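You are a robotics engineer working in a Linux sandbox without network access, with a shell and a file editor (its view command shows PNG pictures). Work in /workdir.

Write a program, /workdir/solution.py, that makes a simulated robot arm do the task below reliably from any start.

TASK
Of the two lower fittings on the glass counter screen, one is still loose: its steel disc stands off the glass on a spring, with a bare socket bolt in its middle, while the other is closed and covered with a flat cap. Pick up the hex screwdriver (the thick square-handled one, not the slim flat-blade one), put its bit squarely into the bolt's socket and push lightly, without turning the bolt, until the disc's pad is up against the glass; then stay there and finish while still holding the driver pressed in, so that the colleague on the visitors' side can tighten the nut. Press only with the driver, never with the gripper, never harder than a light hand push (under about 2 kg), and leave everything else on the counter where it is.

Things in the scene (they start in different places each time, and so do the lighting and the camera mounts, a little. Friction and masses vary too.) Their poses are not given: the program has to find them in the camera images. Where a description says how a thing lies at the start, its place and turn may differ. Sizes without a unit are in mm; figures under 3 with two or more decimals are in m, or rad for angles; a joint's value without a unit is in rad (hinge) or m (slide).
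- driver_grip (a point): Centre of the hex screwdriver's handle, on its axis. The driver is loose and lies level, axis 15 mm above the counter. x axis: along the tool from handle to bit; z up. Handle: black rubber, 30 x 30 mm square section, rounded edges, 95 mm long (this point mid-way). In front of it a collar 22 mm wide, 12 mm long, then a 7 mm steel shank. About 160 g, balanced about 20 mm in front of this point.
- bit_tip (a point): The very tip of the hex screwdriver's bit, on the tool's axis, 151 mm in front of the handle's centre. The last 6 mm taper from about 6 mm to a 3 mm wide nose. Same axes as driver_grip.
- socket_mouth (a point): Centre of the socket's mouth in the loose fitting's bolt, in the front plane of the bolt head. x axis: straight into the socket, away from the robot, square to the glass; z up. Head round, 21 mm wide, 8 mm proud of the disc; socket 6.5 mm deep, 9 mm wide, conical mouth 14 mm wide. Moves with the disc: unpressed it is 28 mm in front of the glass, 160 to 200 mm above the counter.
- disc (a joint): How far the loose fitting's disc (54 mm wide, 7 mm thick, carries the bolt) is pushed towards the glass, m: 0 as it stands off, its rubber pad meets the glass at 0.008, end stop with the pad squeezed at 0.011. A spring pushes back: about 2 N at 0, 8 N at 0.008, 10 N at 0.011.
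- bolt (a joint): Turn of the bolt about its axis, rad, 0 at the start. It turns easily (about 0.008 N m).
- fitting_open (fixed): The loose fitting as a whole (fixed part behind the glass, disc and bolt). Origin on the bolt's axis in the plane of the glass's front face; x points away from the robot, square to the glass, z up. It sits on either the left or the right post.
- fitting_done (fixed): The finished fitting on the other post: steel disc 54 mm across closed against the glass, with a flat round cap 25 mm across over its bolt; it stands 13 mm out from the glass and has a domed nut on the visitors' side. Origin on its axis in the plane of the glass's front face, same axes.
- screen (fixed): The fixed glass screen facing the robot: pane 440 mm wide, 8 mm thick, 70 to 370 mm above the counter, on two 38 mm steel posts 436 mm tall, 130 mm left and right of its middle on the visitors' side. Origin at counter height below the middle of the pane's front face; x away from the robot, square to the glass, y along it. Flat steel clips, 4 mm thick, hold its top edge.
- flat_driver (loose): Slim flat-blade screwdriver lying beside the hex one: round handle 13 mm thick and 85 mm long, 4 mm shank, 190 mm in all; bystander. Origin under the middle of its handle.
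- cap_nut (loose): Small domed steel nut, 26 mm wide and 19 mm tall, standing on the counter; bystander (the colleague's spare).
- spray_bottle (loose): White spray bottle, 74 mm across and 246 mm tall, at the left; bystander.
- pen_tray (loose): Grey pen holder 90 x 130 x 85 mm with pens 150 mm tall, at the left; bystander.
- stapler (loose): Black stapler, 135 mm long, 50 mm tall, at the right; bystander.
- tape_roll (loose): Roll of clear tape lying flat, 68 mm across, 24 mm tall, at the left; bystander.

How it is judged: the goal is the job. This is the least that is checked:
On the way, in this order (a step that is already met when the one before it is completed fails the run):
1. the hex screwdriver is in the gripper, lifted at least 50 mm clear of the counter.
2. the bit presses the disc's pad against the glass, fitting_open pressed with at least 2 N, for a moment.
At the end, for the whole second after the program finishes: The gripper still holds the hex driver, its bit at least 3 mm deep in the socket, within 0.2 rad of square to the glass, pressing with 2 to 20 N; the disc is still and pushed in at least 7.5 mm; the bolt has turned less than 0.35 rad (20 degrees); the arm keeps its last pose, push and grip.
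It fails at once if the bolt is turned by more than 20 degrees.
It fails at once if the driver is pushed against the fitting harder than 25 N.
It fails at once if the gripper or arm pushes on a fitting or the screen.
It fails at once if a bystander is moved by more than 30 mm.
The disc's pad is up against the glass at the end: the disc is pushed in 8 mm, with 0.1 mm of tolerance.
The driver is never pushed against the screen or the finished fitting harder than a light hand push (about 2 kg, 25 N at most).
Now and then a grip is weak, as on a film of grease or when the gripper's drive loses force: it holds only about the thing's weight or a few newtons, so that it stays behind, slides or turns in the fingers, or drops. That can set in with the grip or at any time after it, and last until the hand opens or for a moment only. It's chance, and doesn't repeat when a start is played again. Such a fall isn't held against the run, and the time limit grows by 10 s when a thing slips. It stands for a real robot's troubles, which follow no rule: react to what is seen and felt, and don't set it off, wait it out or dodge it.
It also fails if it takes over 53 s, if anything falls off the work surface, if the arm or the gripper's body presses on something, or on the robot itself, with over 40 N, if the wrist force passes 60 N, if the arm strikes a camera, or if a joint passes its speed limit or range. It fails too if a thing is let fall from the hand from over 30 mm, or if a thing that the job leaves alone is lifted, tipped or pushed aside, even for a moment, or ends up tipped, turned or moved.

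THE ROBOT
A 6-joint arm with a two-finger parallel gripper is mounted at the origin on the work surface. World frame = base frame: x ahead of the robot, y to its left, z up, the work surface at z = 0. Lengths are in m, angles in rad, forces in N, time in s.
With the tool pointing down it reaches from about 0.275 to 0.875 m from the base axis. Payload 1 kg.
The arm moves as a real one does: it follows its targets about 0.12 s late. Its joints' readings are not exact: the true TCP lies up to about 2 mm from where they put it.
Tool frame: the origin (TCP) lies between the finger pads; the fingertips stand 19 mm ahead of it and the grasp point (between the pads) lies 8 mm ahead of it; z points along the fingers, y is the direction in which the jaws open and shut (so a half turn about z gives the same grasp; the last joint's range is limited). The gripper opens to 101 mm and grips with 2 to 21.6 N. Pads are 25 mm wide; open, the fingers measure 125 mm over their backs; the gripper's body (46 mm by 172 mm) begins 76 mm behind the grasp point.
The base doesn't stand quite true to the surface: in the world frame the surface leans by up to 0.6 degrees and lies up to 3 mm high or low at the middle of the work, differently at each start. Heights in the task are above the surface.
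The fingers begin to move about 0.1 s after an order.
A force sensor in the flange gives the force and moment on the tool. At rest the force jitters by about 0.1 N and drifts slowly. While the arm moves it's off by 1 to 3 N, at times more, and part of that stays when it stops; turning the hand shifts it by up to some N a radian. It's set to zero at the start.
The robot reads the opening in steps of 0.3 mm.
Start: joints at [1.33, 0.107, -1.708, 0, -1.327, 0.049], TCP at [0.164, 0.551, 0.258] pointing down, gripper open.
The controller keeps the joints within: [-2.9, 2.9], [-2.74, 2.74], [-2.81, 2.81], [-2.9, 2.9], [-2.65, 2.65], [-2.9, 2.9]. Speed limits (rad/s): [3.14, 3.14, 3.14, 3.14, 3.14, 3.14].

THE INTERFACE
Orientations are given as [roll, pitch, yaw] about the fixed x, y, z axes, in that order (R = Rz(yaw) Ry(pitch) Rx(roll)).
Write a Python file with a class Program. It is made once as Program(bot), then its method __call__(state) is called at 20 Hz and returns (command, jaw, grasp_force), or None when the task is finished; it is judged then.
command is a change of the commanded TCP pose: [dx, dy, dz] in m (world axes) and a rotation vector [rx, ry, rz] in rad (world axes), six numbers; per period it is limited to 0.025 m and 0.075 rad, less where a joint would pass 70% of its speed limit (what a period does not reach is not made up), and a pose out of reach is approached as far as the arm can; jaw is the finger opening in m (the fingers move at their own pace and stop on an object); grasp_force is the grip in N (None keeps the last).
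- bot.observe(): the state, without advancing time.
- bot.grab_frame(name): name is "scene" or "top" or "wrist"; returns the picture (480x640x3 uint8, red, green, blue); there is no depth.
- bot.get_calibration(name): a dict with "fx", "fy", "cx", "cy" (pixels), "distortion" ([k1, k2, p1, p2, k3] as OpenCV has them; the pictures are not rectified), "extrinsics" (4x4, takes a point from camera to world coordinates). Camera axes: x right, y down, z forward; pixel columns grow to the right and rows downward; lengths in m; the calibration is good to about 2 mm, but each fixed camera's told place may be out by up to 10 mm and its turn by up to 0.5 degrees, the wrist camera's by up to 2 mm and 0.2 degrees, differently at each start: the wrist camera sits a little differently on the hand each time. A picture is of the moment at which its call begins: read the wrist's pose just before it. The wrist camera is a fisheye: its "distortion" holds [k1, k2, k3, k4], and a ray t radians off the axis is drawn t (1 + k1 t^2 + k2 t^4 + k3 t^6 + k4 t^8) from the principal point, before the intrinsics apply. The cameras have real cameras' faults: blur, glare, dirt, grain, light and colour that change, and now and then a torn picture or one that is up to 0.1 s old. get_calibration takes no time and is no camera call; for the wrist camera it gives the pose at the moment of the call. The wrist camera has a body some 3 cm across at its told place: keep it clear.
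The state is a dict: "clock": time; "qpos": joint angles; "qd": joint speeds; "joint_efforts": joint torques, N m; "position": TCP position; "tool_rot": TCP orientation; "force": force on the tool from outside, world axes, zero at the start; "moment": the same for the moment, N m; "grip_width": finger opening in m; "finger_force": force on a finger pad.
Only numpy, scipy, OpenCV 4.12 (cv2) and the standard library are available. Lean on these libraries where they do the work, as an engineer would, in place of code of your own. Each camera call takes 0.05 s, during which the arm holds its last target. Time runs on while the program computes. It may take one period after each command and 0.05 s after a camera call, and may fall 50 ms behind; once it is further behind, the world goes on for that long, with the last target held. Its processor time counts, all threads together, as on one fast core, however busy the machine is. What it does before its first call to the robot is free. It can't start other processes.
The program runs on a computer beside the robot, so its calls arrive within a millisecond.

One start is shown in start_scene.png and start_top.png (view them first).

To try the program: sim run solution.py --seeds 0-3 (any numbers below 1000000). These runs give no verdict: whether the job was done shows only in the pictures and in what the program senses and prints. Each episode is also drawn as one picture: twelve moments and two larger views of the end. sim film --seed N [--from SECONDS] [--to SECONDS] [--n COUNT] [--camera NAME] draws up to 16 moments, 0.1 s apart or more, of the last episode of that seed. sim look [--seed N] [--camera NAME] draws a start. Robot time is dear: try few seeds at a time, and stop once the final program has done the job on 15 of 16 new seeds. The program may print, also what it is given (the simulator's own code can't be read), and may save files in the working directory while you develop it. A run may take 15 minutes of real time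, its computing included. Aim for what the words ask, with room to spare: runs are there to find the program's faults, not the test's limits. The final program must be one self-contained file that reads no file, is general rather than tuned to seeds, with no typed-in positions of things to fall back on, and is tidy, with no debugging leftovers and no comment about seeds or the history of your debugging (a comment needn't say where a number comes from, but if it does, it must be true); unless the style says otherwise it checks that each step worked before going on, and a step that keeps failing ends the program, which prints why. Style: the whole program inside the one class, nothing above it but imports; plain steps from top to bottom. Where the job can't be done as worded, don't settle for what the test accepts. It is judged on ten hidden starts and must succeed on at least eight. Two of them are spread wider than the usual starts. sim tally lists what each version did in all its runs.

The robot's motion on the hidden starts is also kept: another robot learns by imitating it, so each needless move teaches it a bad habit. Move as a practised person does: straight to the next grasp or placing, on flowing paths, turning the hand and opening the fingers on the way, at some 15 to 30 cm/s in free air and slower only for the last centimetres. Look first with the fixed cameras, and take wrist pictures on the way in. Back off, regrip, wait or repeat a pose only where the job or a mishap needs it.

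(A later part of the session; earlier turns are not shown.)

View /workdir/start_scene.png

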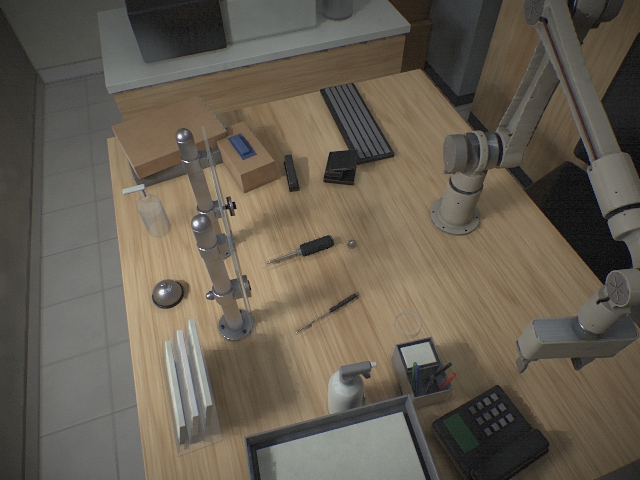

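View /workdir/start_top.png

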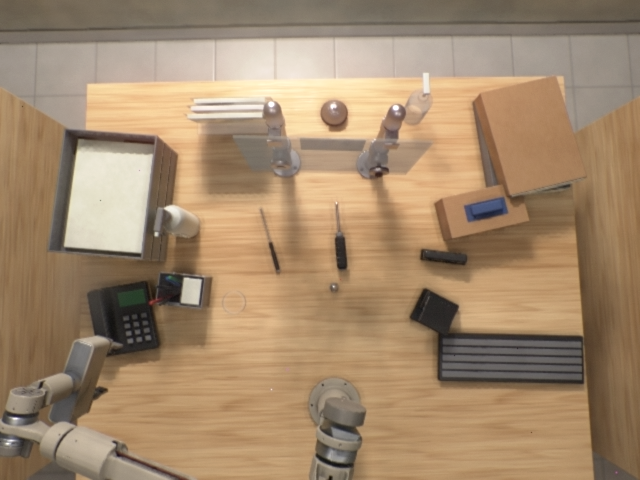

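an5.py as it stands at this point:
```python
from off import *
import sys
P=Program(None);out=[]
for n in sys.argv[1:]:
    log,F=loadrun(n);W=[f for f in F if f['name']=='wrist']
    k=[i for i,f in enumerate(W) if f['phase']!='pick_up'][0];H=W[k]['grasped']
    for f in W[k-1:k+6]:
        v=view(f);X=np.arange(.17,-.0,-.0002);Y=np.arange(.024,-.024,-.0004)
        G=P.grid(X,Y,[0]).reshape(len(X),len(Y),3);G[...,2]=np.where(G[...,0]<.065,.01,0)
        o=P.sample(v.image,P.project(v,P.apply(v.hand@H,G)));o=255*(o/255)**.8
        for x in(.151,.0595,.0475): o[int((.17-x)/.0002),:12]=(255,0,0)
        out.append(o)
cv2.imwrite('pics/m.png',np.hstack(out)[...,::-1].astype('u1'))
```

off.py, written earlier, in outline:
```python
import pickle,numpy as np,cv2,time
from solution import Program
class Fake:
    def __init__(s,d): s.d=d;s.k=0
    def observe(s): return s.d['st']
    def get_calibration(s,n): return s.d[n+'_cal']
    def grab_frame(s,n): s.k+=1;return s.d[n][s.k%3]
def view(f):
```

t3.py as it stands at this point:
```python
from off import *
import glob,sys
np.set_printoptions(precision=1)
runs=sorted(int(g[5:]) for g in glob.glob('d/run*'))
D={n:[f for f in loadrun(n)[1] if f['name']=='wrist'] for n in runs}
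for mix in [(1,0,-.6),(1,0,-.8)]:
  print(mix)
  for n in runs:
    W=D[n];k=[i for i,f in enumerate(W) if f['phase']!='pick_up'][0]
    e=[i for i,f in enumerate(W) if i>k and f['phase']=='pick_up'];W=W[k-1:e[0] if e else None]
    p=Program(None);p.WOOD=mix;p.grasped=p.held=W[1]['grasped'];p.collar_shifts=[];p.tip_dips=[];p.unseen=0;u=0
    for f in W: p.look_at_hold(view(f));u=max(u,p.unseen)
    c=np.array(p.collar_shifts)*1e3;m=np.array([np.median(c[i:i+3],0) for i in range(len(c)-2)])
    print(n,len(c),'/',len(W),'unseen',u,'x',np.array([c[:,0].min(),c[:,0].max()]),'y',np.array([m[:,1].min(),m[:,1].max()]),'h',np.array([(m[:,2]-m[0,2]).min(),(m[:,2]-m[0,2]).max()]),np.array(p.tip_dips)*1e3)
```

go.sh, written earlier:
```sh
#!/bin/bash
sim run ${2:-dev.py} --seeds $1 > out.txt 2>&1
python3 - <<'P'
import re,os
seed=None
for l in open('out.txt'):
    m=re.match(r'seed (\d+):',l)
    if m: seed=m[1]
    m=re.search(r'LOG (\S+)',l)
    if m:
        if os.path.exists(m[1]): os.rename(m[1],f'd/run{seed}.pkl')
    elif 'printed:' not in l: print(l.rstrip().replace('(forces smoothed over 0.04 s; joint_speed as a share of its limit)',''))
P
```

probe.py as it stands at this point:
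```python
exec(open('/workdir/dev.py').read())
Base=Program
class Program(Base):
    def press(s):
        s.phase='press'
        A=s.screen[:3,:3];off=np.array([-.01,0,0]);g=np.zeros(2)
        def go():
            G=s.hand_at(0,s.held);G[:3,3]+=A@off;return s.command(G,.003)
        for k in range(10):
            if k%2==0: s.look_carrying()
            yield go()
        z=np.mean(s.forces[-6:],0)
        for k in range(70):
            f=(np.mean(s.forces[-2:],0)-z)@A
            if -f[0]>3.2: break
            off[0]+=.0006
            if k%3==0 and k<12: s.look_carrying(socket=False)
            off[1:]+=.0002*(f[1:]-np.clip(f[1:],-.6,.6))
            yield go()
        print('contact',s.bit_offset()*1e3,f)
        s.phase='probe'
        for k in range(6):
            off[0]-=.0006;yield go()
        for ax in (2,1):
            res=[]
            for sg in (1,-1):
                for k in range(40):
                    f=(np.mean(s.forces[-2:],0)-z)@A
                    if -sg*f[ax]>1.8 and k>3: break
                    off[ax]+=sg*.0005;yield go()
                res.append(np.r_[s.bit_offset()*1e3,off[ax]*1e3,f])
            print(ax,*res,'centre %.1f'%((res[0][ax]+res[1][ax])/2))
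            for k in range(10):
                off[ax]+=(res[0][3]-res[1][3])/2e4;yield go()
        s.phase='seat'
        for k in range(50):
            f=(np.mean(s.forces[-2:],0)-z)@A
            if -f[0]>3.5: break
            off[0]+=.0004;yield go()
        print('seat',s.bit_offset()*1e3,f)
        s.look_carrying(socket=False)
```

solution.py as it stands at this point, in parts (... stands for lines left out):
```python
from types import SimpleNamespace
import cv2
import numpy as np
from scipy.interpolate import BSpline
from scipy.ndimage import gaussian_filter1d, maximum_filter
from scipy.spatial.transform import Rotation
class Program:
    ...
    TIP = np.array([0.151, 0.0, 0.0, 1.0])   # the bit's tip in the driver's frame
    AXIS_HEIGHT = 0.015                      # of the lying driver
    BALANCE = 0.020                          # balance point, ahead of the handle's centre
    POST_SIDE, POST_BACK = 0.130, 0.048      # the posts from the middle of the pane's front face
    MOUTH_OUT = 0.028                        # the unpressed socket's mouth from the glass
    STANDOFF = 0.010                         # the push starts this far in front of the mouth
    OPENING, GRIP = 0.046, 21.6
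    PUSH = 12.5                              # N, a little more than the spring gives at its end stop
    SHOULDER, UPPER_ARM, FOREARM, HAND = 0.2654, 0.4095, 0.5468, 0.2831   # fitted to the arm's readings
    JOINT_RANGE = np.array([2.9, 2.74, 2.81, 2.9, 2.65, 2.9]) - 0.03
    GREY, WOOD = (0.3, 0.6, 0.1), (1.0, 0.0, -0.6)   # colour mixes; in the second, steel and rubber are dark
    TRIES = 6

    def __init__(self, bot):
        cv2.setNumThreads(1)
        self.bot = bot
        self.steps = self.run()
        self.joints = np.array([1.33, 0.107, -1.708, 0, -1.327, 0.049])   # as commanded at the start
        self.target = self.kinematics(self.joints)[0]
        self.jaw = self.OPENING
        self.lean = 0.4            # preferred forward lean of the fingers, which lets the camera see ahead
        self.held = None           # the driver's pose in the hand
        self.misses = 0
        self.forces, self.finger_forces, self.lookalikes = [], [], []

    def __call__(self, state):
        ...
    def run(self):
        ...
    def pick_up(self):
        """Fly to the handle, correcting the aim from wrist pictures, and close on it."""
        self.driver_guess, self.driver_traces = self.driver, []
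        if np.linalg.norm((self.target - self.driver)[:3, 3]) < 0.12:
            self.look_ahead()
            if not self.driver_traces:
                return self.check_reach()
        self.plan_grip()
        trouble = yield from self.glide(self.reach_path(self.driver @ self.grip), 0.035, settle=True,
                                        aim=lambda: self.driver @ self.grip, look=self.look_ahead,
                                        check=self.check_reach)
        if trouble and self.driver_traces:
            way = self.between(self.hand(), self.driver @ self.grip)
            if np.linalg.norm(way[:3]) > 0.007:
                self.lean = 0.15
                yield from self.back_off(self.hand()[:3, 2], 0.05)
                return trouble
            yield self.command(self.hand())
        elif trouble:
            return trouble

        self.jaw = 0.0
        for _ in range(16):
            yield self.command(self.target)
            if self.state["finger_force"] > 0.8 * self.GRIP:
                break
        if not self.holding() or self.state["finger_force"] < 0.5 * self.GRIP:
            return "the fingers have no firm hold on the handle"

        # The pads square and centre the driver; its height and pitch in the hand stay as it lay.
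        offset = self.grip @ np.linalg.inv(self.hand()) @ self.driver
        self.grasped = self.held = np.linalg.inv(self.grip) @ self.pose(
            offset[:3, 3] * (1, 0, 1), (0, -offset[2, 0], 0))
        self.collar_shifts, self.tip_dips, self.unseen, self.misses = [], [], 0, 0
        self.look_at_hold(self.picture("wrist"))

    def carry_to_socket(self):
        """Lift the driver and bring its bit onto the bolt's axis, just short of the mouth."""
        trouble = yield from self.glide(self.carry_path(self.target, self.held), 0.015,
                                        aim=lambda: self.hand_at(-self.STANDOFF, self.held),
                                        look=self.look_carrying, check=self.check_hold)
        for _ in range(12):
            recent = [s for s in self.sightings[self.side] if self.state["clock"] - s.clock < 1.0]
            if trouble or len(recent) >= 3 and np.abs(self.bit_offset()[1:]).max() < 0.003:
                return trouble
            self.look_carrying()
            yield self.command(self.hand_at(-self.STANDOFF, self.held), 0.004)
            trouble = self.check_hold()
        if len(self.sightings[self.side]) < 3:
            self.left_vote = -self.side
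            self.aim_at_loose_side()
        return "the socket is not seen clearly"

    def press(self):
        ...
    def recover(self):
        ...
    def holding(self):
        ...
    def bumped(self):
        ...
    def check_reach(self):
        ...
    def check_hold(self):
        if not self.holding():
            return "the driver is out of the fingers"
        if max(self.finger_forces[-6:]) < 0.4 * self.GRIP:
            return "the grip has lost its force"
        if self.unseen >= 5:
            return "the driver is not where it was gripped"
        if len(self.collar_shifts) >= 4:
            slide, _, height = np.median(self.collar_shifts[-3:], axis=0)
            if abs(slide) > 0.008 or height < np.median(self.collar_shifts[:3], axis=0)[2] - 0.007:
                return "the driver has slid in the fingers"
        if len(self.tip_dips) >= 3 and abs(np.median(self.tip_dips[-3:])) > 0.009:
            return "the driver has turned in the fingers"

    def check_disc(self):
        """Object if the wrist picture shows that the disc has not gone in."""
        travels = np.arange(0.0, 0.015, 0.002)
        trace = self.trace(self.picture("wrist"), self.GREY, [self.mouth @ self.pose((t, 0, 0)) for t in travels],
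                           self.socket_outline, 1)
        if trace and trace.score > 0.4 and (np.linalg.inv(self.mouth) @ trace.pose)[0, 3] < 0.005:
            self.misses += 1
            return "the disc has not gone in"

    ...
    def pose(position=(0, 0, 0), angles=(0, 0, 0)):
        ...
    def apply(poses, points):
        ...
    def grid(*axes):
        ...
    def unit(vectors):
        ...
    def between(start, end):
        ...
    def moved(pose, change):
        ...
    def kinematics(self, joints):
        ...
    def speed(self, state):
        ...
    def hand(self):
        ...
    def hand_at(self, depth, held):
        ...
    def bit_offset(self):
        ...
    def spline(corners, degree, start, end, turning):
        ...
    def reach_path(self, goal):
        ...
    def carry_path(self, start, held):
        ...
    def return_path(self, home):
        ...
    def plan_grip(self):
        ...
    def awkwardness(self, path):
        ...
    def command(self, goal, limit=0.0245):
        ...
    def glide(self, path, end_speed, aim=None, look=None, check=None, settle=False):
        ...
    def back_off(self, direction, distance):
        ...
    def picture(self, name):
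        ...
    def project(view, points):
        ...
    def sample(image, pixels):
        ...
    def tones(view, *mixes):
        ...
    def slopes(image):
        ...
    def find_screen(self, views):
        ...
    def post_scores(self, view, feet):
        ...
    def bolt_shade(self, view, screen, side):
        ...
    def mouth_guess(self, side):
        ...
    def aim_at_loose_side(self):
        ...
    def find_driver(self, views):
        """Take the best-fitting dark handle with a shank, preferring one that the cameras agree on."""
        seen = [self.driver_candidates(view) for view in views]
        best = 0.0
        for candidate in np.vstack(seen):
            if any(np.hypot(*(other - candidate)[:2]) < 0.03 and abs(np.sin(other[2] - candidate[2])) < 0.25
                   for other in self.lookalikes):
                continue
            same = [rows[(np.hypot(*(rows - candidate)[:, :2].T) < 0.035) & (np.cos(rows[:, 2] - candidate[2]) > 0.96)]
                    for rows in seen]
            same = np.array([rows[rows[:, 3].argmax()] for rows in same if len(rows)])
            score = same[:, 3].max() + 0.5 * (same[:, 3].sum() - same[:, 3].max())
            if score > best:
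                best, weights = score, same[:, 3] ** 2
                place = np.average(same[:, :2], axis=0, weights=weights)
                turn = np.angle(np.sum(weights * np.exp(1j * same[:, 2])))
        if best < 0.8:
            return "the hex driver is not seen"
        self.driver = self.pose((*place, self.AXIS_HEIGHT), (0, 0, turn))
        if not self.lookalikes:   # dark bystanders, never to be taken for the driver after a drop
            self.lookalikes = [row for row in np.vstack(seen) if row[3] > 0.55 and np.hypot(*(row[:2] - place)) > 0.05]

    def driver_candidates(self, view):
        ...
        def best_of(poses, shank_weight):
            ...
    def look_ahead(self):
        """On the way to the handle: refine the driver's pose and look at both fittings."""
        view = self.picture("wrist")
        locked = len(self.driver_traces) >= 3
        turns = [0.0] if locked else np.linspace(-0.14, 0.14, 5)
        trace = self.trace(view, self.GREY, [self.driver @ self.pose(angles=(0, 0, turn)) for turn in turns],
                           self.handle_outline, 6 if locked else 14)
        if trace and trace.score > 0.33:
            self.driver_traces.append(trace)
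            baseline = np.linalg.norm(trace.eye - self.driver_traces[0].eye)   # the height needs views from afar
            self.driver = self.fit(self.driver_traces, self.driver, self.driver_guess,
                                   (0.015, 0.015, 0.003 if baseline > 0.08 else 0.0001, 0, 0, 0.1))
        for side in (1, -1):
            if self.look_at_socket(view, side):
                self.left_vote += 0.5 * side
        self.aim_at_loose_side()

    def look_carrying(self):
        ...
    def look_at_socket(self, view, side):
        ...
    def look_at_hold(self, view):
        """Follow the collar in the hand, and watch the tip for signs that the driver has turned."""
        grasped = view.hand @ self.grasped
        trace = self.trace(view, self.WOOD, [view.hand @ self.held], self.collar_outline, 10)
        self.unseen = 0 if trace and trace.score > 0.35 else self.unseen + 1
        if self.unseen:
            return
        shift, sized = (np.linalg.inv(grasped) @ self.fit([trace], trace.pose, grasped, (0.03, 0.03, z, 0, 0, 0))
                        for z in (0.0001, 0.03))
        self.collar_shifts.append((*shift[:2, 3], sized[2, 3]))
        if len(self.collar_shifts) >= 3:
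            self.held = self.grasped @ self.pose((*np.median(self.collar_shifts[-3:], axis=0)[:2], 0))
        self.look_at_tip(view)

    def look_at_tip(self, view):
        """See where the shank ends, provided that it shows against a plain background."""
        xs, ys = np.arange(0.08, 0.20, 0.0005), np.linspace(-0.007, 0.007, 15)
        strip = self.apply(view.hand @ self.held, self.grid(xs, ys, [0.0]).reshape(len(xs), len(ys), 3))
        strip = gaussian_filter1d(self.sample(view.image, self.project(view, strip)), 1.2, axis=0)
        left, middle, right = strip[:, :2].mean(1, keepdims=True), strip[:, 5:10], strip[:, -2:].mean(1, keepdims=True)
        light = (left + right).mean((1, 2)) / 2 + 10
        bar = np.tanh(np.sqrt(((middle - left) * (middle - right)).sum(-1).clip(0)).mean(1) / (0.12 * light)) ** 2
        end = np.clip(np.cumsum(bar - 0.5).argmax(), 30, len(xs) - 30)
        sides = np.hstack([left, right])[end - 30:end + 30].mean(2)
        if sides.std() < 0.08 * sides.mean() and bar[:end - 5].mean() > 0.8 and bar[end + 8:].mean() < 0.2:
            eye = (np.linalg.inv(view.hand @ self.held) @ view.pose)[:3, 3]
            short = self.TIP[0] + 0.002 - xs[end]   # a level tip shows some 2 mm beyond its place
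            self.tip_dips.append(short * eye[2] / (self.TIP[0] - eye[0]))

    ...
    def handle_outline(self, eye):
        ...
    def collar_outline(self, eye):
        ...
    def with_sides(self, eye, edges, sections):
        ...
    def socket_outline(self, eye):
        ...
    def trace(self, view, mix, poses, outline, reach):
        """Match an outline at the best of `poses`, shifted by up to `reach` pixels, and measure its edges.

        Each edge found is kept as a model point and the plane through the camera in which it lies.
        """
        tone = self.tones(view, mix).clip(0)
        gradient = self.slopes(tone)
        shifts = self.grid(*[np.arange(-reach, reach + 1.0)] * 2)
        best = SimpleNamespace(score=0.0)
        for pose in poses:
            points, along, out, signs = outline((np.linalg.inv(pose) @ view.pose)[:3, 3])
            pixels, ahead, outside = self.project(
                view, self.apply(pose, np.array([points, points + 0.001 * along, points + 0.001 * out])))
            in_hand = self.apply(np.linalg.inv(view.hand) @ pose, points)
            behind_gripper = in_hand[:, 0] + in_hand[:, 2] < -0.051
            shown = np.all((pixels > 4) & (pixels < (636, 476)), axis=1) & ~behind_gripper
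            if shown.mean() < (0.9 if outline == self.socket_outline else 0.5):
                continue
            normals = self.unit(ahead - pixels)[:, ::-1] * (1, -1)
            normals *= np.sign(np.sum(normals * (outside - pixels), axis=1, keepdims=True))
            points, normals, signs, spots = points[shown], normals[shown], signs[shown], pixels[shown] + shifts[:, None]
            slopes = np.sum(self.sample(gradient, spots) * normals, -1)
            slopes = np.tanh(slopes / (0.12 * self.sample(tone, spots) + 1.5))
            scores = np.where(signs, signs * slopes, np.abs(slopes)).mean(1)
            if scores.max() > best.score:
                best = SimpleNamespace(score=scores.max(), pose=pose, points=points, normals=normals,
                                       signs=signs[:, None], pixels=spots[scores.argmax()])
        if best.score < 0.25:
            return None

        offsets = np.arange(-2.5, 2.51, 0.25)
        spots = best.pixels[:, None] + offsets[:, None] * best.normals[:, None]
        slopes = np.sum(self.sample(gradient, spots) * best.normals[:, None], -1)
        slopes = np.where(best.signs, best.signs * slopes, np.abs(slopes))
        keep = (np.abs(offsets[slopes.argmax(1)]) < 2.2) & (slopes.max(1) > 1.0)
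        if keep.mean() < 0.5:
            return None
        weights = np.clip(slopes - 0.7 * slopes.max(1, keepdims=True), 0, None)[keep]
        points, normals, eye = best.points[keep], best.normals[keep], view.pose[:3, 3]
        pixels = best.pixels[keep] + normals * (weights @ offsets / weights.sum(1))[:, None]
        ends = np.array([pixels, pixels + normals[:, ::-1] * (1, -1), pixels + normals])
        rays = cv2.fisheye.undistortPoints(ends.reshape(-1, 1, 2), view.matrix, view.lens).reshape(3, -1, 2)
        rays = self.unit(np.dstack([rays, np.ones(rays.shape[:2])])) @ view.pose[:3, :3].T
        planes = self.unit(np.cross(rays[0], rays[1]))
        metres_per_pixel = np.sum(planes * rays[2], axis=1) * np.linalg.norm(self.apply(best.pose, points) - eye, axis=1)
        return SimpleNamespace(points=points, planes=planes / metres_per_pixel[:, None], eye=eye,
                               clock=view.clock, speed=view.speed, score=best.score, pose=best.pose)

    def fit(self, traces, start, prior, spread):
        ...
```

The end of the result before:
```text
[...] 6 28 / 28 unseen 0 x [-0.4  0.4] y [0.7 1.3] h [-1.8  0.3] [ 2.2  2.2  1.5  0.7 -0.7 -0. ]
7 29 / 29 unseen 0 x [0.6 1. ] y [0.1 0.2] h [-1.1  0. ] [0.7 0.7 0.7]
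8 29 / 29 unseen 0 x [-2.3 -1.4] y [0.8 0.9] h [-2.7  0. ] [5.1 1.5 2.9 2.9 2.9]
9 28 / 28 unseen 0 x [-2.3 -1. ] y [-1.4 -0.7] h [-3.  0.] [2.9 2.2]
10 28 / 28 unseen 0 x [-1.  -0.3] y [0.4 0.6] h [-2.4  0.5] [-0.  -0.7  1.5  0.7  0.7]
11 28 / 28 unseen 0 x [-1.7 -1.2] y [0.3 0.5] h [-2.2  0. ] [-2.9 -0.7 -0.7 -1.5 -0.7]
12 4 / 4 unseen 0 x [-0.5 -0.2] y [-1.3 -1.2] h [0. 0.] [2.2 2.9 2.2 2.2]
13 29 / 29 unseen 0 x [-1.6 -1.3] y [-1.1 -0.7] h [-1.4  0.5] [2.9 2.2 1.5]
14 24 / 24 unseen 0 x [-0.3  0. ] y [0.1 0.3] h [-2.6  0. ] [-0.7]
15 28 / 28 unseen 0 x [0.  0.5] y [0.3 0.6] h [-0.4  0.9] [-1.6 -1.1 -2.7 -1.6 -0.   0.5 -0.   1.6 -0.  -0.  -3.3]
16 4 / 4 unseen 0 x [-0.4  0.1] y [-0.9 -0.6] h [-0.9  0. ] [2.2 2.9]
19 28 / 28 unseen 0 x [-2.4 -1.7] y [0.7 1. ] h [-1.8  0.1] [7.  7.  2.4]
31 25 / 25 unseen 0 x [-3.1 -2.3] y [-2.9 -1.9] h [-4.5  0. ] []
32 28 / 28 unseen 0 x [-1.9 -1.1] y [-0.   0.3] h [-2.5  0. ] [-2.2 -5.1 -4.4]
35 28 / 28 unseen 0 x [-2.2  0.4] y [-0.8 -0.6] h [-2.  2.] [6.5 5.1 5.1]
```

```bash
cd /workdir; python3 - <<'E'
s=open('solution.py').read()
s=s.replace("""    GREY, WOOD = (0.3, 0.6, 0.1), (1.0, 0.0, -0.6)   # colour mixes; in the second, steel and rubber are dark
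""","""    GREY = (0.3, 0.6, 0.1)                   # colour mixes: plain brightness, and two in which
    WOOD, WARMTH = (1, 0, -0.6), (1, 0, -0.8)   # steel and rubber are dark against the counter
""")
s=s.replace("""        trace = self.trace(view, self.WOOD, [view.hand @ self.held], self.collar_outline, 10)
""","""        for reach in (4, 12):
            trace = self.trace(view, self.WARMTH, [view.hand @ self.held], self.collar_outline, reach)
            if trace and trace.score > 0.55:
                break
""")
s=s.replace("[-3:])) > 0.009","[-3:])) > 0.012")
open('solution.py','w').write(s)
E
python3 - <<'E'
import os
os.chdir('/workdir')
base='''exec(open('/workdir/dev.py').read())
Base=Program
MODE=%r
class Program(Base):
    on=True;t0=None
    def aim_at_loose_side(s):
        super().aim_at_loose_side()
        if MODE=='low': s.mouth[2,3]-=.008
        if MODE=='high': s.mouth[2,3]+=.008
    def __call__(s,st):
        st=dict(st);z=st['position'][2]
        if s.on and s.jaw==0 and MODE in('grease','stay') and st['grip_width']<.032: st['finger_force']=21.
        r=super().__call__(st)
        if r is None or not s.on: return r
        c,j,g=r
        if s.phase=='recover' and j>0: s.on=False
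        if MODE=='grease' and j==0: g=2.
        if MODE=='drive' and s.phase=='carry_to_socket' and z>.09 or MODE=='drive' and s.t0: g=2.;s.t0=1
        if MODE=='stay' and j==0 and z<.05: j=.0315
        if MODE in('dropmid','dropend'):
            if s.t0 is None and (MODE=='dropmid' and s.phase=='carry_to_socket' and z>.12 or s.phase=='press'): s.t0=st['clock']
            if s.t0 and st['clock']-s.t0<.2: j=.036
        return c,j,g
'''
for m in('grease','drive','stay','dropmid','dropend','low','high'): open(f'f_{m}.py','w').write(base%m)
E
./go.sh 22 f_grease.py; ./go.sh 23 f_stay.py;./go.sh 24 f_dropmid.py;./go.sh 25 f_dropend.py;./go.sh 26 f_low.py; ./go.sh 27 f_drive.py
```

```text
seed 22: ran (20.72 s, 0.62 s of it while the program computed)
  peaks : {'wrist_N': 12.16, 'joint_speed': 0.26}
    pick_up 0.0-5.2 drv [419.9 -75.4  16.6] d [ 6.4 -9.5  1.6] n10 lean 0.40 ahead 20 held [0.3 0.  1.3]
    carry_to_socket 5.2-7.5 mouth [606.1  63.5 193.9] d [ 9.4 -0.  13.9] n14
    press 7.5-9.5 bit [9.9 0.1 1.5] collar [-1.4 -0.9 -8.9]->[-8.8 -0.8 -7.7] dips [ 2.2 -0.7 -0.   1.5] the driver has slid in the fingers
    Mishap: the driver has slid in the fingers
    recover 9.5-13.2
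    pick_up 13.2-14.0 drv [416.3 -73.6  16.5] d [-3.6  1.8 -0. ] n3 lean 0.40 ahead 20 held [-0.4  0.   0. ]
    carry_to_socket 14.0-16.2 mouth [606.2  63.5 193.8] d [ 9.5 -0.1 13.8] n24
    press 16.2-19.4 bit [16.5 -0.4 -2. ] collar [-0.8 -1.3 -7.1]->[-4.5 -1.  -8.3] dips [ 2.2  3.6 -0.7  0.7  0.7]
    Holding the disc against the glass.
seed 22 drawn, picture: /workdir/pics/film_80_22.png
1 run
seed 23: ran (15.18 s, 0.58 s of it while the program computed)
  peaks : {'wrist_N': 12.2, 'joint_speed': 0.58}
    pick_up 0.0-5.0 drv [436.2 -74.6  22.5] d [12.8 -3.7  7.5] n10 lean 0.40 ahead 20 held [0.4 0.  0.8]
    carry_to_socket 5.0-5.6 mouth [628.8 110.4 173.8] d [-5.  -2.3 -6.2] n10 the driver is out of the fingers
    Mishap: the driver is out of the fingers
    recover 5.6-6.1
    pick_up 6.1-8.4 drv [435.  -74.5  22.5] d [-1.2  0.1 -0. ] n10 lean 0.40 ahead 20 held [0.6 0.  0.8]
    carry_to_socket 8.4-10.9 mouth [636.1 114.1 175.9] d [ 2.3  1.4 -4.1] n32
    press 10.9-13.8 bit [17.7 -0.2 -1.8] collar [-0.5 -1.  -4.7]->[-0.3 -0.9 -6.1] dips [2.2 3.6 2.9]
    Holding the disc against the glass.
seed 23 drawn, picture: /workdir/pics/film_81_23.png
1 run
seed 24: ran (23.94 s, 0.54 s of it while the program computed)
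  peaks : {'wrist_N': 4.87, 'joint_speed': 0.41}
    pick_up 0.0-4.9 drv [444.8 -78.4  14.9] d [ 7.9 -8.  -0.1] n10 lean 0.40 ahead 20 held [0.4 0.  0.8]
    carry_to_socket 4.9-5.7 mouth [ 608.4 -100.6  200.2] d [ 3.9 -2.2 20.2] n8 the driver has turned in the fingers
    Mishap: the driver has turned in the fingers
    recover 5.7-7.4
    pick_up 7.4-7.9 drv [445.8 -78.4  14.9] d [ 1.   0.1 -0. ] n1 lean 0.40 ahead 20 held [ 0.3 -0.   0.4]
    carry_to_socket 7.9-8.8 mouth [ 609.4 -100.8  200.1] d [ 4.9 -2.3 20.1] n10 the driver has turned in the fingers
    Mishap: the driver has turned in the fingers
    recover 8.8-10.4
    pick_up 10.4-11.0 drv [446.8 -78.4  14.9] d [ 1.  0. -0.] n1 lean 0.40 ahead 20 held [0.3 0.  0.4]
    carry_to_socket 11.0-11.8 mouth [ 610.2 -101.   200. ] d [ 5.7 -2.5 20. ] n12 the driver has turned in the fingers
    Mishap: the driver has turned in the fingers
    recover 11.8-13.5
    pick_up 13.5-14.0 drv [447.8 -78.3  14.9] d [ 1.   0.1 -0. ] n1 lean 0.40 ahead 20 held [0.3 0.  0.4]
    carry_to_socket 14.0-14.9 mouth [ 610.7 -101.1  199.8] d [ 6.3 -2.6 19.8] n14 the driver has turned in the fingers
    Mishap: the driver has turned in the fingers
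    recover 14.9-16.5
    pick_up 16.5-17.1 drv [448.9 -78.1  14.9] d [ 1.1  0.1 -0. ] n1 lean 0.40 ahead 20 held [ 0.3 -0.   0.4]
    carry_to_socket 17.1-17.9 mouth [ 611.  -101.1  199.8] d [ 6.5 -2.7 19.8] n16 the driver has turned in the fingers
    Mishap: the driver has turned in the fingers
    recover 17.9-19.6
    pick_up 19.6-20.1 drv [450.  -78.1  14.9] d [ 1.1  0.1 -0. ] n1 lean 0.40 ahead 20 held [0.3 0.  0.4]
    carry_to_socket 20.1-21.0 mouth [ 611.2 -101.2  199.8] d [ 6.8 -2.7 19.8] n18 the driver has turned in the fingers
    Mishap: the driver has turned in the fingers
    recover 21.0-22.6
    Giving up: the driver has turned in the fingers
seed 24 drawn, picture: /workdir/pics/film_82_24.png
1 run
seed 25: ran (19.34 s, 0.74 s of it while the program computed)
  peaks : {'wrist_N': 12.43, 'joint_speed': 0.58}
    pick_up 0.0-5.0 drv [462.2 -63.7  15.8] d [ 4.2 -2.9  0.8] n10 lean 0.40 ahead 20 held [0.6 0.  0.9]
    carry_to_socket 5.0-7.3 mouth [627.4  88.3 200.8] d [10.6  3.7 20.8] n19
    press 7.3-7.8 bit [-3.7  0.3  0.9] collar [-1.5  0.9 -6.9]->[-1.4  1.2 -6.4] dips [ 2.9  1.5 -0.   0.7] the driver is out of the fingers
    Mishap: the driver is out of the fingers
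    recover 7.8-8.7
    pick_up 8.7-12.6 drv [483.9 104.3  10.5] d [ 8.5 -1.4 -4.5] n15 lean 0.40 ahead 20 held [-0.5 -0.  -0.3]
    carry_to_socket 12.6-15.1 mouth [627.   88.2 201.2] d [10.3  3.6 21.2] n36
    press 15.1-18.0 bit [17.7 -0.7 -3.1] collar [-0.7  1.6 -3.5]->[-0.6  1.5 -3. ] dips [-5.  -4.3 -4.3 -5. ]
    Holding the disc against the glass.
seed 25 drawn, picture: /workdir/pics/film_83_25.png
1 run
seed 26: ran (14.24 s, 0.54 s of it while the program computed)
  peaks : {'wrist_N': 11.86, 'joint_speed': 0.48}
    pick_up 0.0-4.4 drv [385.6 233.2  14.1] d [  0.6 -12.6  -0.9] n10 lean 0.40 ahead 20 held [0.5 0.  0.9]
    carry_to_socket 4.4-7.4 mouth [ 564.9 -110.   177.6] d [  1.6 -10.8  -2.4] n8
    press 7.4-8.7 bit [ 5.2  0.4 -1.4] collar [-1.8 -0.2 -5.1]->[-1.9 -0.1 -3.6] dips [3.7 0.7 1.5 0.7] the bit is stuck outside the socket
    Mishap: the bit is stuck outside the socket
    recover 8.7-9.3
    carry_to_socket 9.3-9.8 mouth [ 564.3 -110.1  177.9] d [  1.1 -10.9  -2.1] n13
    press 9.8-12.8 bit [17.3  0.4  3.9] collar [-1.8 -0.2 -5.1]->[-1.9 -0.1 -3.3] dips [3.7 0.7 1.5 0.7]
    Holding the disc against the glass.
seed 26 drawn, picture: /workdir/pics/film_84_26.png
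1 run
seed 27: ran (14.32 s, 0.57 s of it while the program computed)
  peaks : {'wrist_N': 12.23, 'joint_speed': 0.42}
    pick_up 0.0-4.3 drv [406.7 133.3  18.1] d [-0.9 -6.7  3.1] n10 lean 0.40 ahead 20 held [0.5 0.  0.9]
    carry_to_socket 4.3-5.3 mouth [558.3  87.3 197.8] d [-2.5 -0.8 17.8] n6 the grip has lost its force
    Mishap: the grip has lost its force
    recover 5.3-7.2
    pick_up 7.2-7.8 drv [408.3 135.   18.1] d [ 1.7  1.7 -0. ] n2 lean 0.40 ahead 20 held [0.2 0.  0.5]
    carry_to_socket 7.8-10.1 mouth [556.5  85.1 197.8] d [-4.3 -3.1 17.8] n14
    press 10.1-13.0 bit [16.7 -0.4 -1.5] collar [-2.7 -1.4 -2.2]->[-2.4 -1.2 -3.3] dips [-0.7  2.9 -2.2 -3.7]
    Holding the disc against the glass.
seed 27 drawn, picture: /workdir/pics/film_85_27.png
1 run
```

```bash
cd /workdir; python3 an5.py 24 31; python3 - <<'E'
from off import *
np.set_printoptions(precision=1)
log,F=loadrun(22);P=Program(None)
for l in log:
  st=l['st']
  if l['phase']=='press' and st['clock']>16 and l['held'] is not None: print('%.2f'%st['clock'],(np.linalg.inv(l['mouth'])@P.pose(st['position'],st['tool_rot'])@l['held']@P.TIP)[:3]*1e3,np.linalg.inv(l['held'])[0,3].round(4),st['force'],round(st['finger_force'],1),st['grip_width'])
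E
```

View /workdir/pics/m.png

```text
16.23 [-11.5   0.1   0.1] 0.0175 [ 0.9  1.6 -2.2] 21.6 0.029992
16.27 [-11.1   0.2   0.1] 0.0175 [-0.5  2.  -2.1] 21.6 0.029992
16.32 [-10.3   0.3   0.1] 0.0175 [ 0.   1.7 -1.8] 21.6 0.029992
16.38 [-9.5  0.1  0.1] 0.0175 [ 0.6  1.9 -1.9] 21.6 0.029992
16.43 [-8.8  0.2  0. ] 0.0175 [-0.1  2.2 -1.8] 21.6 0.029992
16.52 [-7.2  0.1  0.2] 0.0175 [-0.   2.2 -2. ] 21.6 0.029992
16.57 [-6.9  0.1  0.2] 0.0175 [-0.6  2.3 -1.7] 21.6 0.029992
16.62 [-6.4  0.2  0.1] 0.0175 [-0.6  2.2 -1.4] 21.6 0.029992
16.73 [-4.3  0.1  0.4] 0.0175 [ 0.   1.8 -1.6] 21.6 0.029992
16.77 [-4.   0.2  0.4] 0.0175 [-0.3  1.9 -1.5] 21.6 0.029992
16.82 [-3.3  0.2  0.3] 0.0175 [-0.3  2.3 -1.9] 21.6 0.029992
16.93 [-1.3  0.1  0.3] 0.0175 [ 0.4  2.1 -1.9] 21.6 0.029992
16.98 [-1.   0.1  0.3] 0.0175 [-0.1  1.7 -2. ] 21.6 0.029992
17.02 [-0.3  0.2  0.2] 0.0174 [-0.4  1.7 -1.9] 21.6 0.029992
17.12 [1.8 0.1 0.3] 0.0174 [ 0.1  2.  -1.7] 21.6 0.029992
17.18 [2.1 0.1 0.3] 0.0174 [-0.3  1.7 -1.9] 21.6 0.029992
17.23 [2.7 0.2 0.2] 0.0174 [-0.7  1.4 -1.5] 21.6 0.029992
17.32 [4.8 0.1 0.3] 0.0174 [-0.   1.8 -1.9] 21.6 0.029992
17.38 [4.9 0.1 0.1] 0.0174 [-0.3  1.7 -1.6] 21.6 0.029992
17.43 [ 5.   0.1 -0.5] 0.0174 [-2.   2.1 -1.6] 21.6 0.029992
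17.52 [ 6.3  0.  -1.7] 0.0174 [-1.6  2.  -1.7] 21.6 0.029992
17.57 [ 6.6  0.  -1.7] 0.0174 [-2.4  1.8 -1.5] 21.6 0.029992
17.62 [ 7.1 -0.  -1.7] 0.0174 [-2.8  1.5 -1.3] 21.6 0.029992
17.73 [ 9.4 -0.  -0.9] 0.0174 [-2.2  1.4 -1.9] 21.6 0.029666
17.77 [ 9.6 -0.  -0.9] 0.0174 [-3.1  1.7 -1.3] 21.6 0.029666
17.82 [ 8.9  0.  -1. ] 0.0188 [-3.8  1.7 -1.7] 21.6 0.029666
17.93 [10.5 -0.  -1. ] 0.0188 [-4.3  1.7 -1.7] 21.6 0.029666
17.98 [10.8 -0.  -1.1] 0.0188 [-5.   1.8 -1.7] 21.6 0.029666
18.02 [ 9.3 -0.1 -1. ] 0.0209 [-5.8  1.8 -1.7] 21.6 0.029666
18.12 [10.7 -0.2 -1.1] 0.0209 [-5.8  2.  -1.7] 21.6 0.029666
18.18 [10.9 -0.1 -1.1] 0.0209 [-6.9  1.5 -1.3] 21.6 0.029666
18.23 [11.4 -0.2 -1.2] 0.0209 [-6.9  1.3 -1.3] 21.6 0.029666
18.32 [12.7 -0.2 -1.3] 0.0209 [-7.2  2.  -0.9] 21.6 0.029666
18.38 [12.9 -0.2 -1.3] 0.0209 [-7.4  1.4 -0.7] 21.6 0.029666
18.43 [13.3 -0.2 -1.4] 0.021 [-7.8  1.5 -0.7] 21.6 0.029666
18.52 [14.5 -0.2 -1.5] 0.021 [-8.1  1.3 -0.5] 21.6 0.029666
18.57 [14.7 -0.2 -1.6] 0.021 [-8.5  1.2 -0.3] 21.6 0.029666
18.62 [15.1 -0.2 -1.6] 0.021 [-9.   1.2 -0.4] 21.6 0.029666
18.73 [16.1 -0.3 -1.6] 0.021 [-9.4  1.4 -0.1] 21.6 0.029666
18.77 [16.2 -0.3 -1.7] 0.021 [-9.6  1.4  0.3] 21.6 0.029666
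18.82 [16.4 -0.3 -1.7] 0.021 [-10.1   1.3  -0.2] 21.6 0.029666
18.93 [16.4 -0.3 -2.1] 0.021 [-10.8   1.3  -0.6] 21.6 0.029666
18.98 [16.4 -0.4 -2.4] 0.021 [-11.2   1.5  -0.3] 21.6 0.029666
19.02 [16.4 -0.4 -2.4] 0.021 [-11.8   1.6  -0.1] 21.6 0.029666
19.12 [16.5 -0.4 -2.4] 0.021 [-12.4   1.2  -0. ] 21.6 0.029666
19.18 [16.5 -0.4 -2.4] 0.021 [-12.1   1.3   0.2] 21.6 0.029666
19.23 [16.5 -0.4 -2.3] 0.021 [-12.1   1.5  -0.3] 21.6 0.029666
19.32 [16.5 -0.4 -2. ] 0.021 [-11.8   1.6  -0.8] 21.6 0.029666
19.38 [16.5 -0.4 -2. ] 0.021 [-11.4   1.3  -0.9] 21.6 0.029666
```

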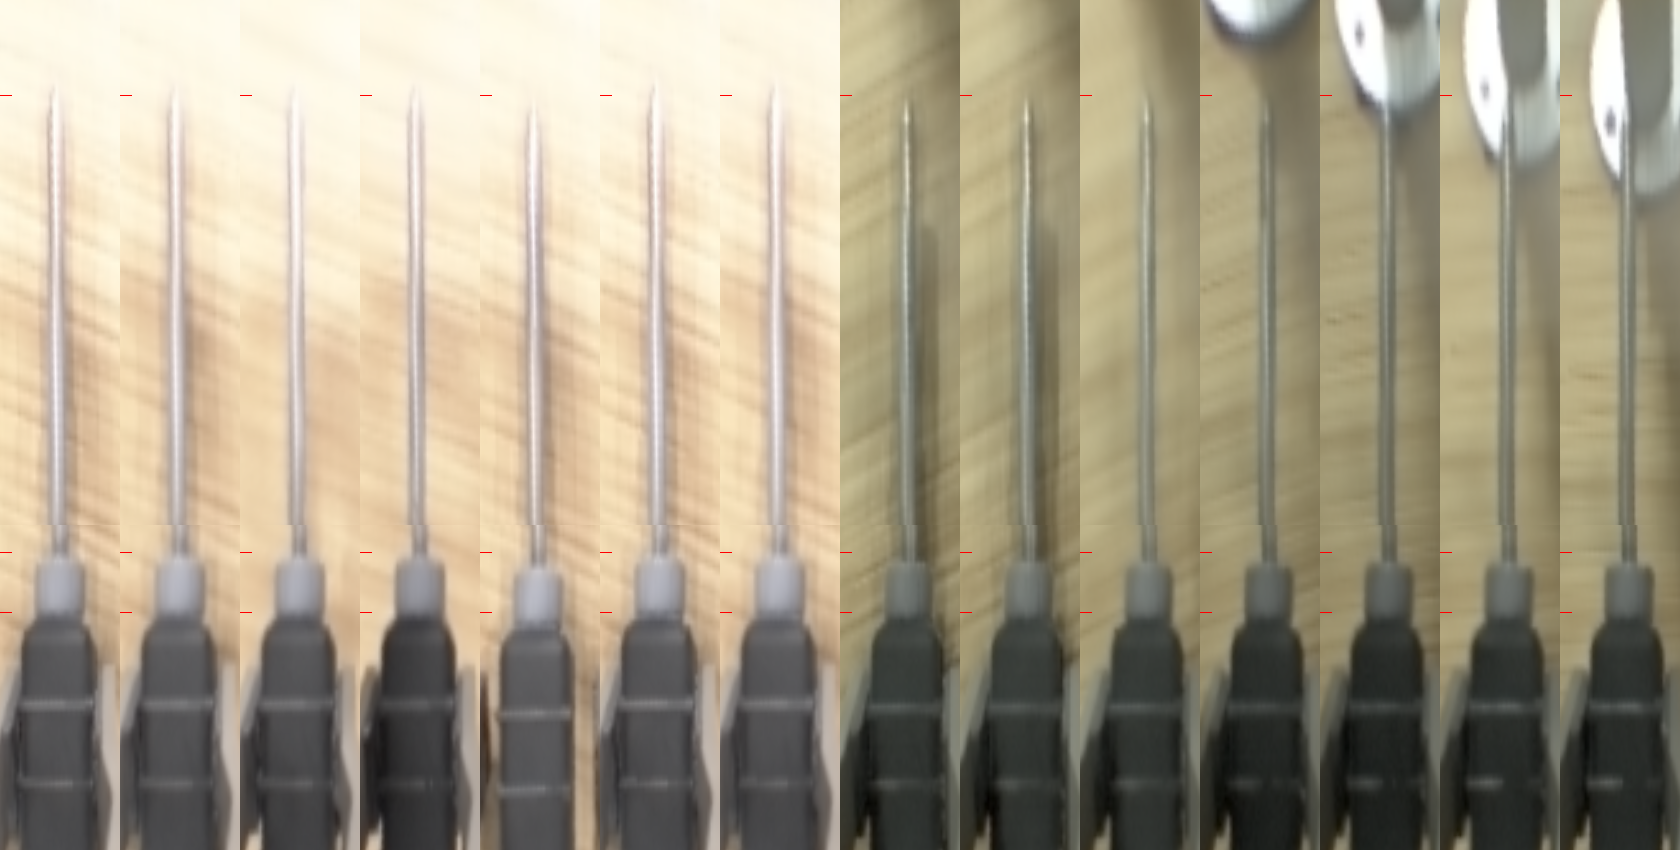

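```bash
cd /workdir; python3 - <<'E'
s=open('solution.py').read()
a=s.index("        if self.unseen >= 5:");b=s.index("    def check_disc")
s=s[:a]+'''        if len(self.collar_shifts) >= 3 and abs(np.median(self.collar_shifts[-3:], axis=0)[0]) > 0.008:
            return "the driver has slid along the fingers"
        if self.grips > 2 or len(self.collar_shifts) < 3:   # glare or dirt can mimic the signs below
            return None
        if self.unseen >= 6:
            return "the driver is not where it was gripped"
        if np.median(self.collar_shifts[-3:], axis=0)[2] < np.median(self.collar_shifts[:3], axis=0)[2] - 0.007:
            return "the driver has sunk in the fingers"
        if len(self.tip_dips) >= 3:
            dip = np.median(self.tip_dips[-3:])
            if min(abs(dip), abs(dip - self.tip_dips[0])) > 0.012:
                return "the driver has turned in the fingers"

'''+s[b:]
s=s.replace("        self.misses = 0\n        self.forces","        self.counter = None        # the lying driver's height, once the wrist camera has measured it\n        self.grips = self.misses = 0\n        self.forces")
s=s.replace("""        self.look_at_hold(self.picture("wrist"))
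""","""        self.grips, self.counter = self.grips + 1, self.driver[2, 3]
        self.look_at_hold(self.picture("wrist"))
""")
s=s.replace("self.pose((*place, self.AXIS_HEIGHT)","self.pose((*place, self.counter or self.AXIS_HEIGHT)")
s=s.replace("""            self.driver = self.fit(self.driver_traces, self.driver, self.driver_guess,
                                   (0.015, 0.015, 0.003 if baseline > 0.08 else 0.0001, 0, 0, 0.1))
""","""            doubt = 0.0001 if baseline < 0.08 else 0.0005 if self.counter else 0.003
            self.driver = self.fit(self.driver_traces, self.driver, self.driver_guess, (0.015, 0.015, doubt, 0, 0, 0.1))
""")
s=s.replace("if sides.std() < 0.08 * sides.mean() and bar[:end - 5]","plain = sides.std() < 0.08 * sides.mean() and sides.mean() < 220\n        if plain and bar[:end - 5]")
s=s.replace("""        gradient = self.slopes(tone)
""","""        gradient = self.slopes(tone)
        steep = np.minimum(0.12 * tone + 1.5, 2.0 * cv2.blur(cv2.magnitude(*cv2.split(gradient)), (41, 41)) + 0.3)
""").replace("(0.12 * self.sample(tone, spots) + 1.5))","self.sample(steep, spots))")
s=s.replace("""        if len(self.sightings[self.side]) < 3:
            self.left_vote = -self.side
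            self.aim_at_loose_side()
        return "the socket is not seen clearly"
""","""        if not trouble and len(self.sightings[self.side]) < 3:
            self.left_vote = -self.side
            self.aim_at_loose_side()
            return "no bare socket is seen on this fitting"
        return trouble
""")
open('solution.py','w').write(s)
E
cat > t4.py <<'E'
from off import *
import glob,sys
np.set_printoptions(precision=1)
for n in sorted(int(g[5:]) for g in glob.glob('d/run*')):
    log,F=loadrun(n);p=Program(None);p.screen=log[-1]['screen'];M=log[-1]['mouth'];side=int(np.sign((np.linalg.inv(p.screen)@M)[1,3]))
    p.left_vote=side;p.sightings={1:[],-1:[]};p.aim_at_loose_side();s='';o='';sc=[]
    for f in F:
        if f['name']!='wrist': continue
        v=view(f)
        if f['phase']=='press' and (np.linalg.inv(M)@v.hand@f['held']@p.TIP)[0]>-.003 or f['phase']=='recover': break
        ok=p.look_at_socket(v,side);s+=str(min(9,int(p.sightings[side][-1].score*10))) if ok else '.';o+='X' if p.look_at_socket(v,-side) else ''
    print(n,s,o,(np.linalg.inv(M)@p.mouth)[:3,3]*1e3)
E
python3 t4.py; python3 t3.py | head -28 | cut -c1-80
cat > pl.py <<'E'
from off import *
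import sys
P=Program(None);out=[]
for n in sys.argv[1:]:
    log,F=loadrun(n);im=np.full((260,1400,3),255,'u1');S=sorted([l['st'] for l in log]+[f['st'] for f in F],key=lambda s:s['clock'])
    t=np.array([s['clock'] for s in S]);X=np.array([s['position'] for s in S]);k=np.r_[True,np.diff(t)>.02];t,X=t[k],X[k]
    v=np.linalg.norm(np.diff(X,axis=0),axis=1)/np.diff(t)
    for y in(0,.1,.2,.3): cv2.line(im,(0,int(250-y*600)),(1400,int(250-y*600)),(200,200,200))
    for x in range(14): cv2.line(im,(x*100,0),(x*100,260),(230,230,230))
    cv2.polylines(im,[np.c_[t[1:]*100,250-v*600].astype('i4')],0,(0,0,255));cv2.polylines(im,[np.c_[t*100,250-X[:,2]*600].astype('i4')],0,(255,0,0));out.append(im)
cv2.imwrite('pics/m.png',np.vstack(out))
E
python3 pl.py 1 31 35
```

View /workdir/pics/m.png

```text
0 ........5556...455565556676777677777777 X [-0.  -0.1  0.3]
1 44..........45555566666667 X [ 0.1 -0.  -0. ]
2 ..4..4.53.445...4...566676666666666  [-0.4 -0.1  0.6]
3 ..6665555445444.444444567777777777777  [-1.  -0.3  1.7]
4 .....56564545..44555555666776777777777  [-0.7 -0.1  0.9]
5 ..66655555565444555555666676777776666  [-0.6 -0.1  1.1]
6 ..455456665......645455555666777  [ 0.3 -0.2 -0.7]
7 ....556655566...544444556566666  [ 0.9  0.2 -1.6]
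8 ........555....45555555555667777  [-1.  -0.1  1.2]
9 544444........44445556666  [ 0.2 -0.  -0.2]
10 ......555566...6..4555555566666 X [-0.6 -0.1  0.8]
11 ...55545665..65..55445567777777  [-1.6 -0.2  2.1]
12 ............44.....4....4....4....4555666667777 XX [ 0.1 -0.1 -0. ]
13 .5565566667......65555566666777  [-0.8 -0.4  0.8]
14 ...5555554666...644556666676  [-0.6  0.   0.2]
15 .555555555.........5665666666656  [ 0.5  0.2 -0.7]
16 ............44...45....5555566666665  [-0.2 -0.   0.2]
19 56...........4444456667577  [-0.1 -0.   0.1]
22 .444455.5....344456666666  [ 0.2 -0.1 -0.3]
23 4.55566667.766666666677.775665566667667  [ 0.2  0.  -0.1]
24 5.56656.....65...65...65...65...65...65  [ 0.5 -0.1 -0.4]
25 4445555.54..544556666767 X [ 0.2  0.1 -0.2]
26 ............4.43455555555 X [-0.5 -0.   8.5]
27 .4544465...454.3..5444556667777  [ 0.4 -0.1 -0.2]
31 ...665667...55666777777  [-0.1 -0.   0.1]
32 ............54455666677667  [-0. -0.  0.]
35 5...........55444455666666  [ 0.1  0.  -0.1]
(1, 0, -0.6)
0 26 / 26 unseen 0 x [-2.2 -1.8] y [0.2 0.4] h [-1.9  1.3] [-3.7]
1 29 / 29 unseen 0 x [-1.  -0.4] y [0.8 1.1] h [-1.9  1.1] [2.2 2.2]
2 22 / 22 unseen 0 x [-2.  -1.5] y [-0.2  0. ] h [-2.6  0. ] []
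3 24 / 24 unseen 0 x [0.4 0.8] y [0.3 0.6] h [-3.1  0.4] [-1.5 -1.5 -3.6 -0.7 -0
4 25 / 25 unseen 0 x [-0.4  0.2] y [0.5 0.6] h [-3.2  0. ] [ 0.7  0.7 -3.  -0.  
5 24 / 24 unseen 0 x [-1.4 -0.5] y [0.1 0.5] h [-0.6  1.5] [-0.7 -0.7 -2.9 -2.2 
6 28 / 28 unseen 0 x [-0.4  0.4] y [0.7 1.3] h [-1.7  0.4] [ 2.2  2.2  1.5  0.7 
7 29 / 29 unseen 0 x [0.6 1. ] y [0.  0.2] h [-1.3  0. ] [0.7 0.7 0.7]
8 29 / 29 unseen 0 x [-2.3 -1.4] y [0.8 0.9] h [-1.2  1.2] [5.1 1.5 2.9 2.9]
9 28 / 28 unseen 0 x [-2.3  1.2] y [-1.4 -0.7] h [-4.8  0. ] [2.9 2.2]
10 28 / 28 unseen 0 x [-1.  -0.3] y [0.4 0.6] h [-2.   0.5] [-0.  -0.7  1.5  0.7
11 28 / 28 unseen 0 x [-1.7 -1.2] y [0.3 0.5] h [-1.1  0.5] [-2.9 -0.  -0.  -1.5
12 4 / 4 unseen 0 x [-0.5  0.2] y [-1.4 -1.1] h [-10.8   0. ] [2.2 2.9 2.2 2.2]
13 29 / 29 unseen 0 x [-1.6 -1.3] y [-1.3 -0.7] h [-2.4  0. ] [2.9 2.2 1.5]
14 24 / 24 unseen 0 x [-0.4  0. ] y [0.1 0.2] h [-1.7  0. ] [-0.]
15 28 / 28 unseen 0 x [0.  0.5] y [0.3 0.6] h [-0.5  0.9] [-1.6 -1.1 -2.7 -1.6 -
16 4 / 4 unseen 0 x [-0.3  0.1] y [-0.9 -0.6] h [-1.  0.] [2.9 2.9]
19 28 / 28 unseen 0 x [-2.4 -1.7] y [0.7 0.9] h [-1.4  0.4] [7.  7.  2.4]
22 22 / 22 unseen 0 x [-10.8  -0.5] y [-0.9 -0.6] h [0.  2.9] [ 2.2 -0.   0.7  1
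23 3 / 3 unseen 0 x [-1.6  2.8] y [-0.2 -0.2] h [0. 0.] []
24 4 / 4 unseen 0 x [-1.7 -1.5] y [1.4 1.5] h [-0.6  0. ] []
25 14 / 15 unseen 1 x [-11.3  -1.2] y [-0.5  1.6] h [-3.1  0. ] [ 2.9 -3.  -0.7 
26 38 / 38 unseen 0 x [-2.3 -1.2] y [-0.1  0.3] h [-1.2  4.5] [3.7 0.7 1.5 0.7]
27 4 / 4 unseen 0 x [-2.4 -1.8] y [-1.6 -1.5] h [-0.2  0. ] [ 2.2  2.2 -3.  -2.2
31 25 / 25 unseen 0 x [-3.1 -2.3] y [-2.9 -2.2] h [-4.8  0. ] []
32 28 / 28 unseen 0 x [-1.8 -1.2] y [-0.   0.3] h [-1.4  0. ] [-2.2 -5.1 -4.4]
35 28 / 28 unseen 0 x [-2.2  0.4] y [-0.8 -0.6] h [-2.  2.] [6.5 5.1 5.1]
```

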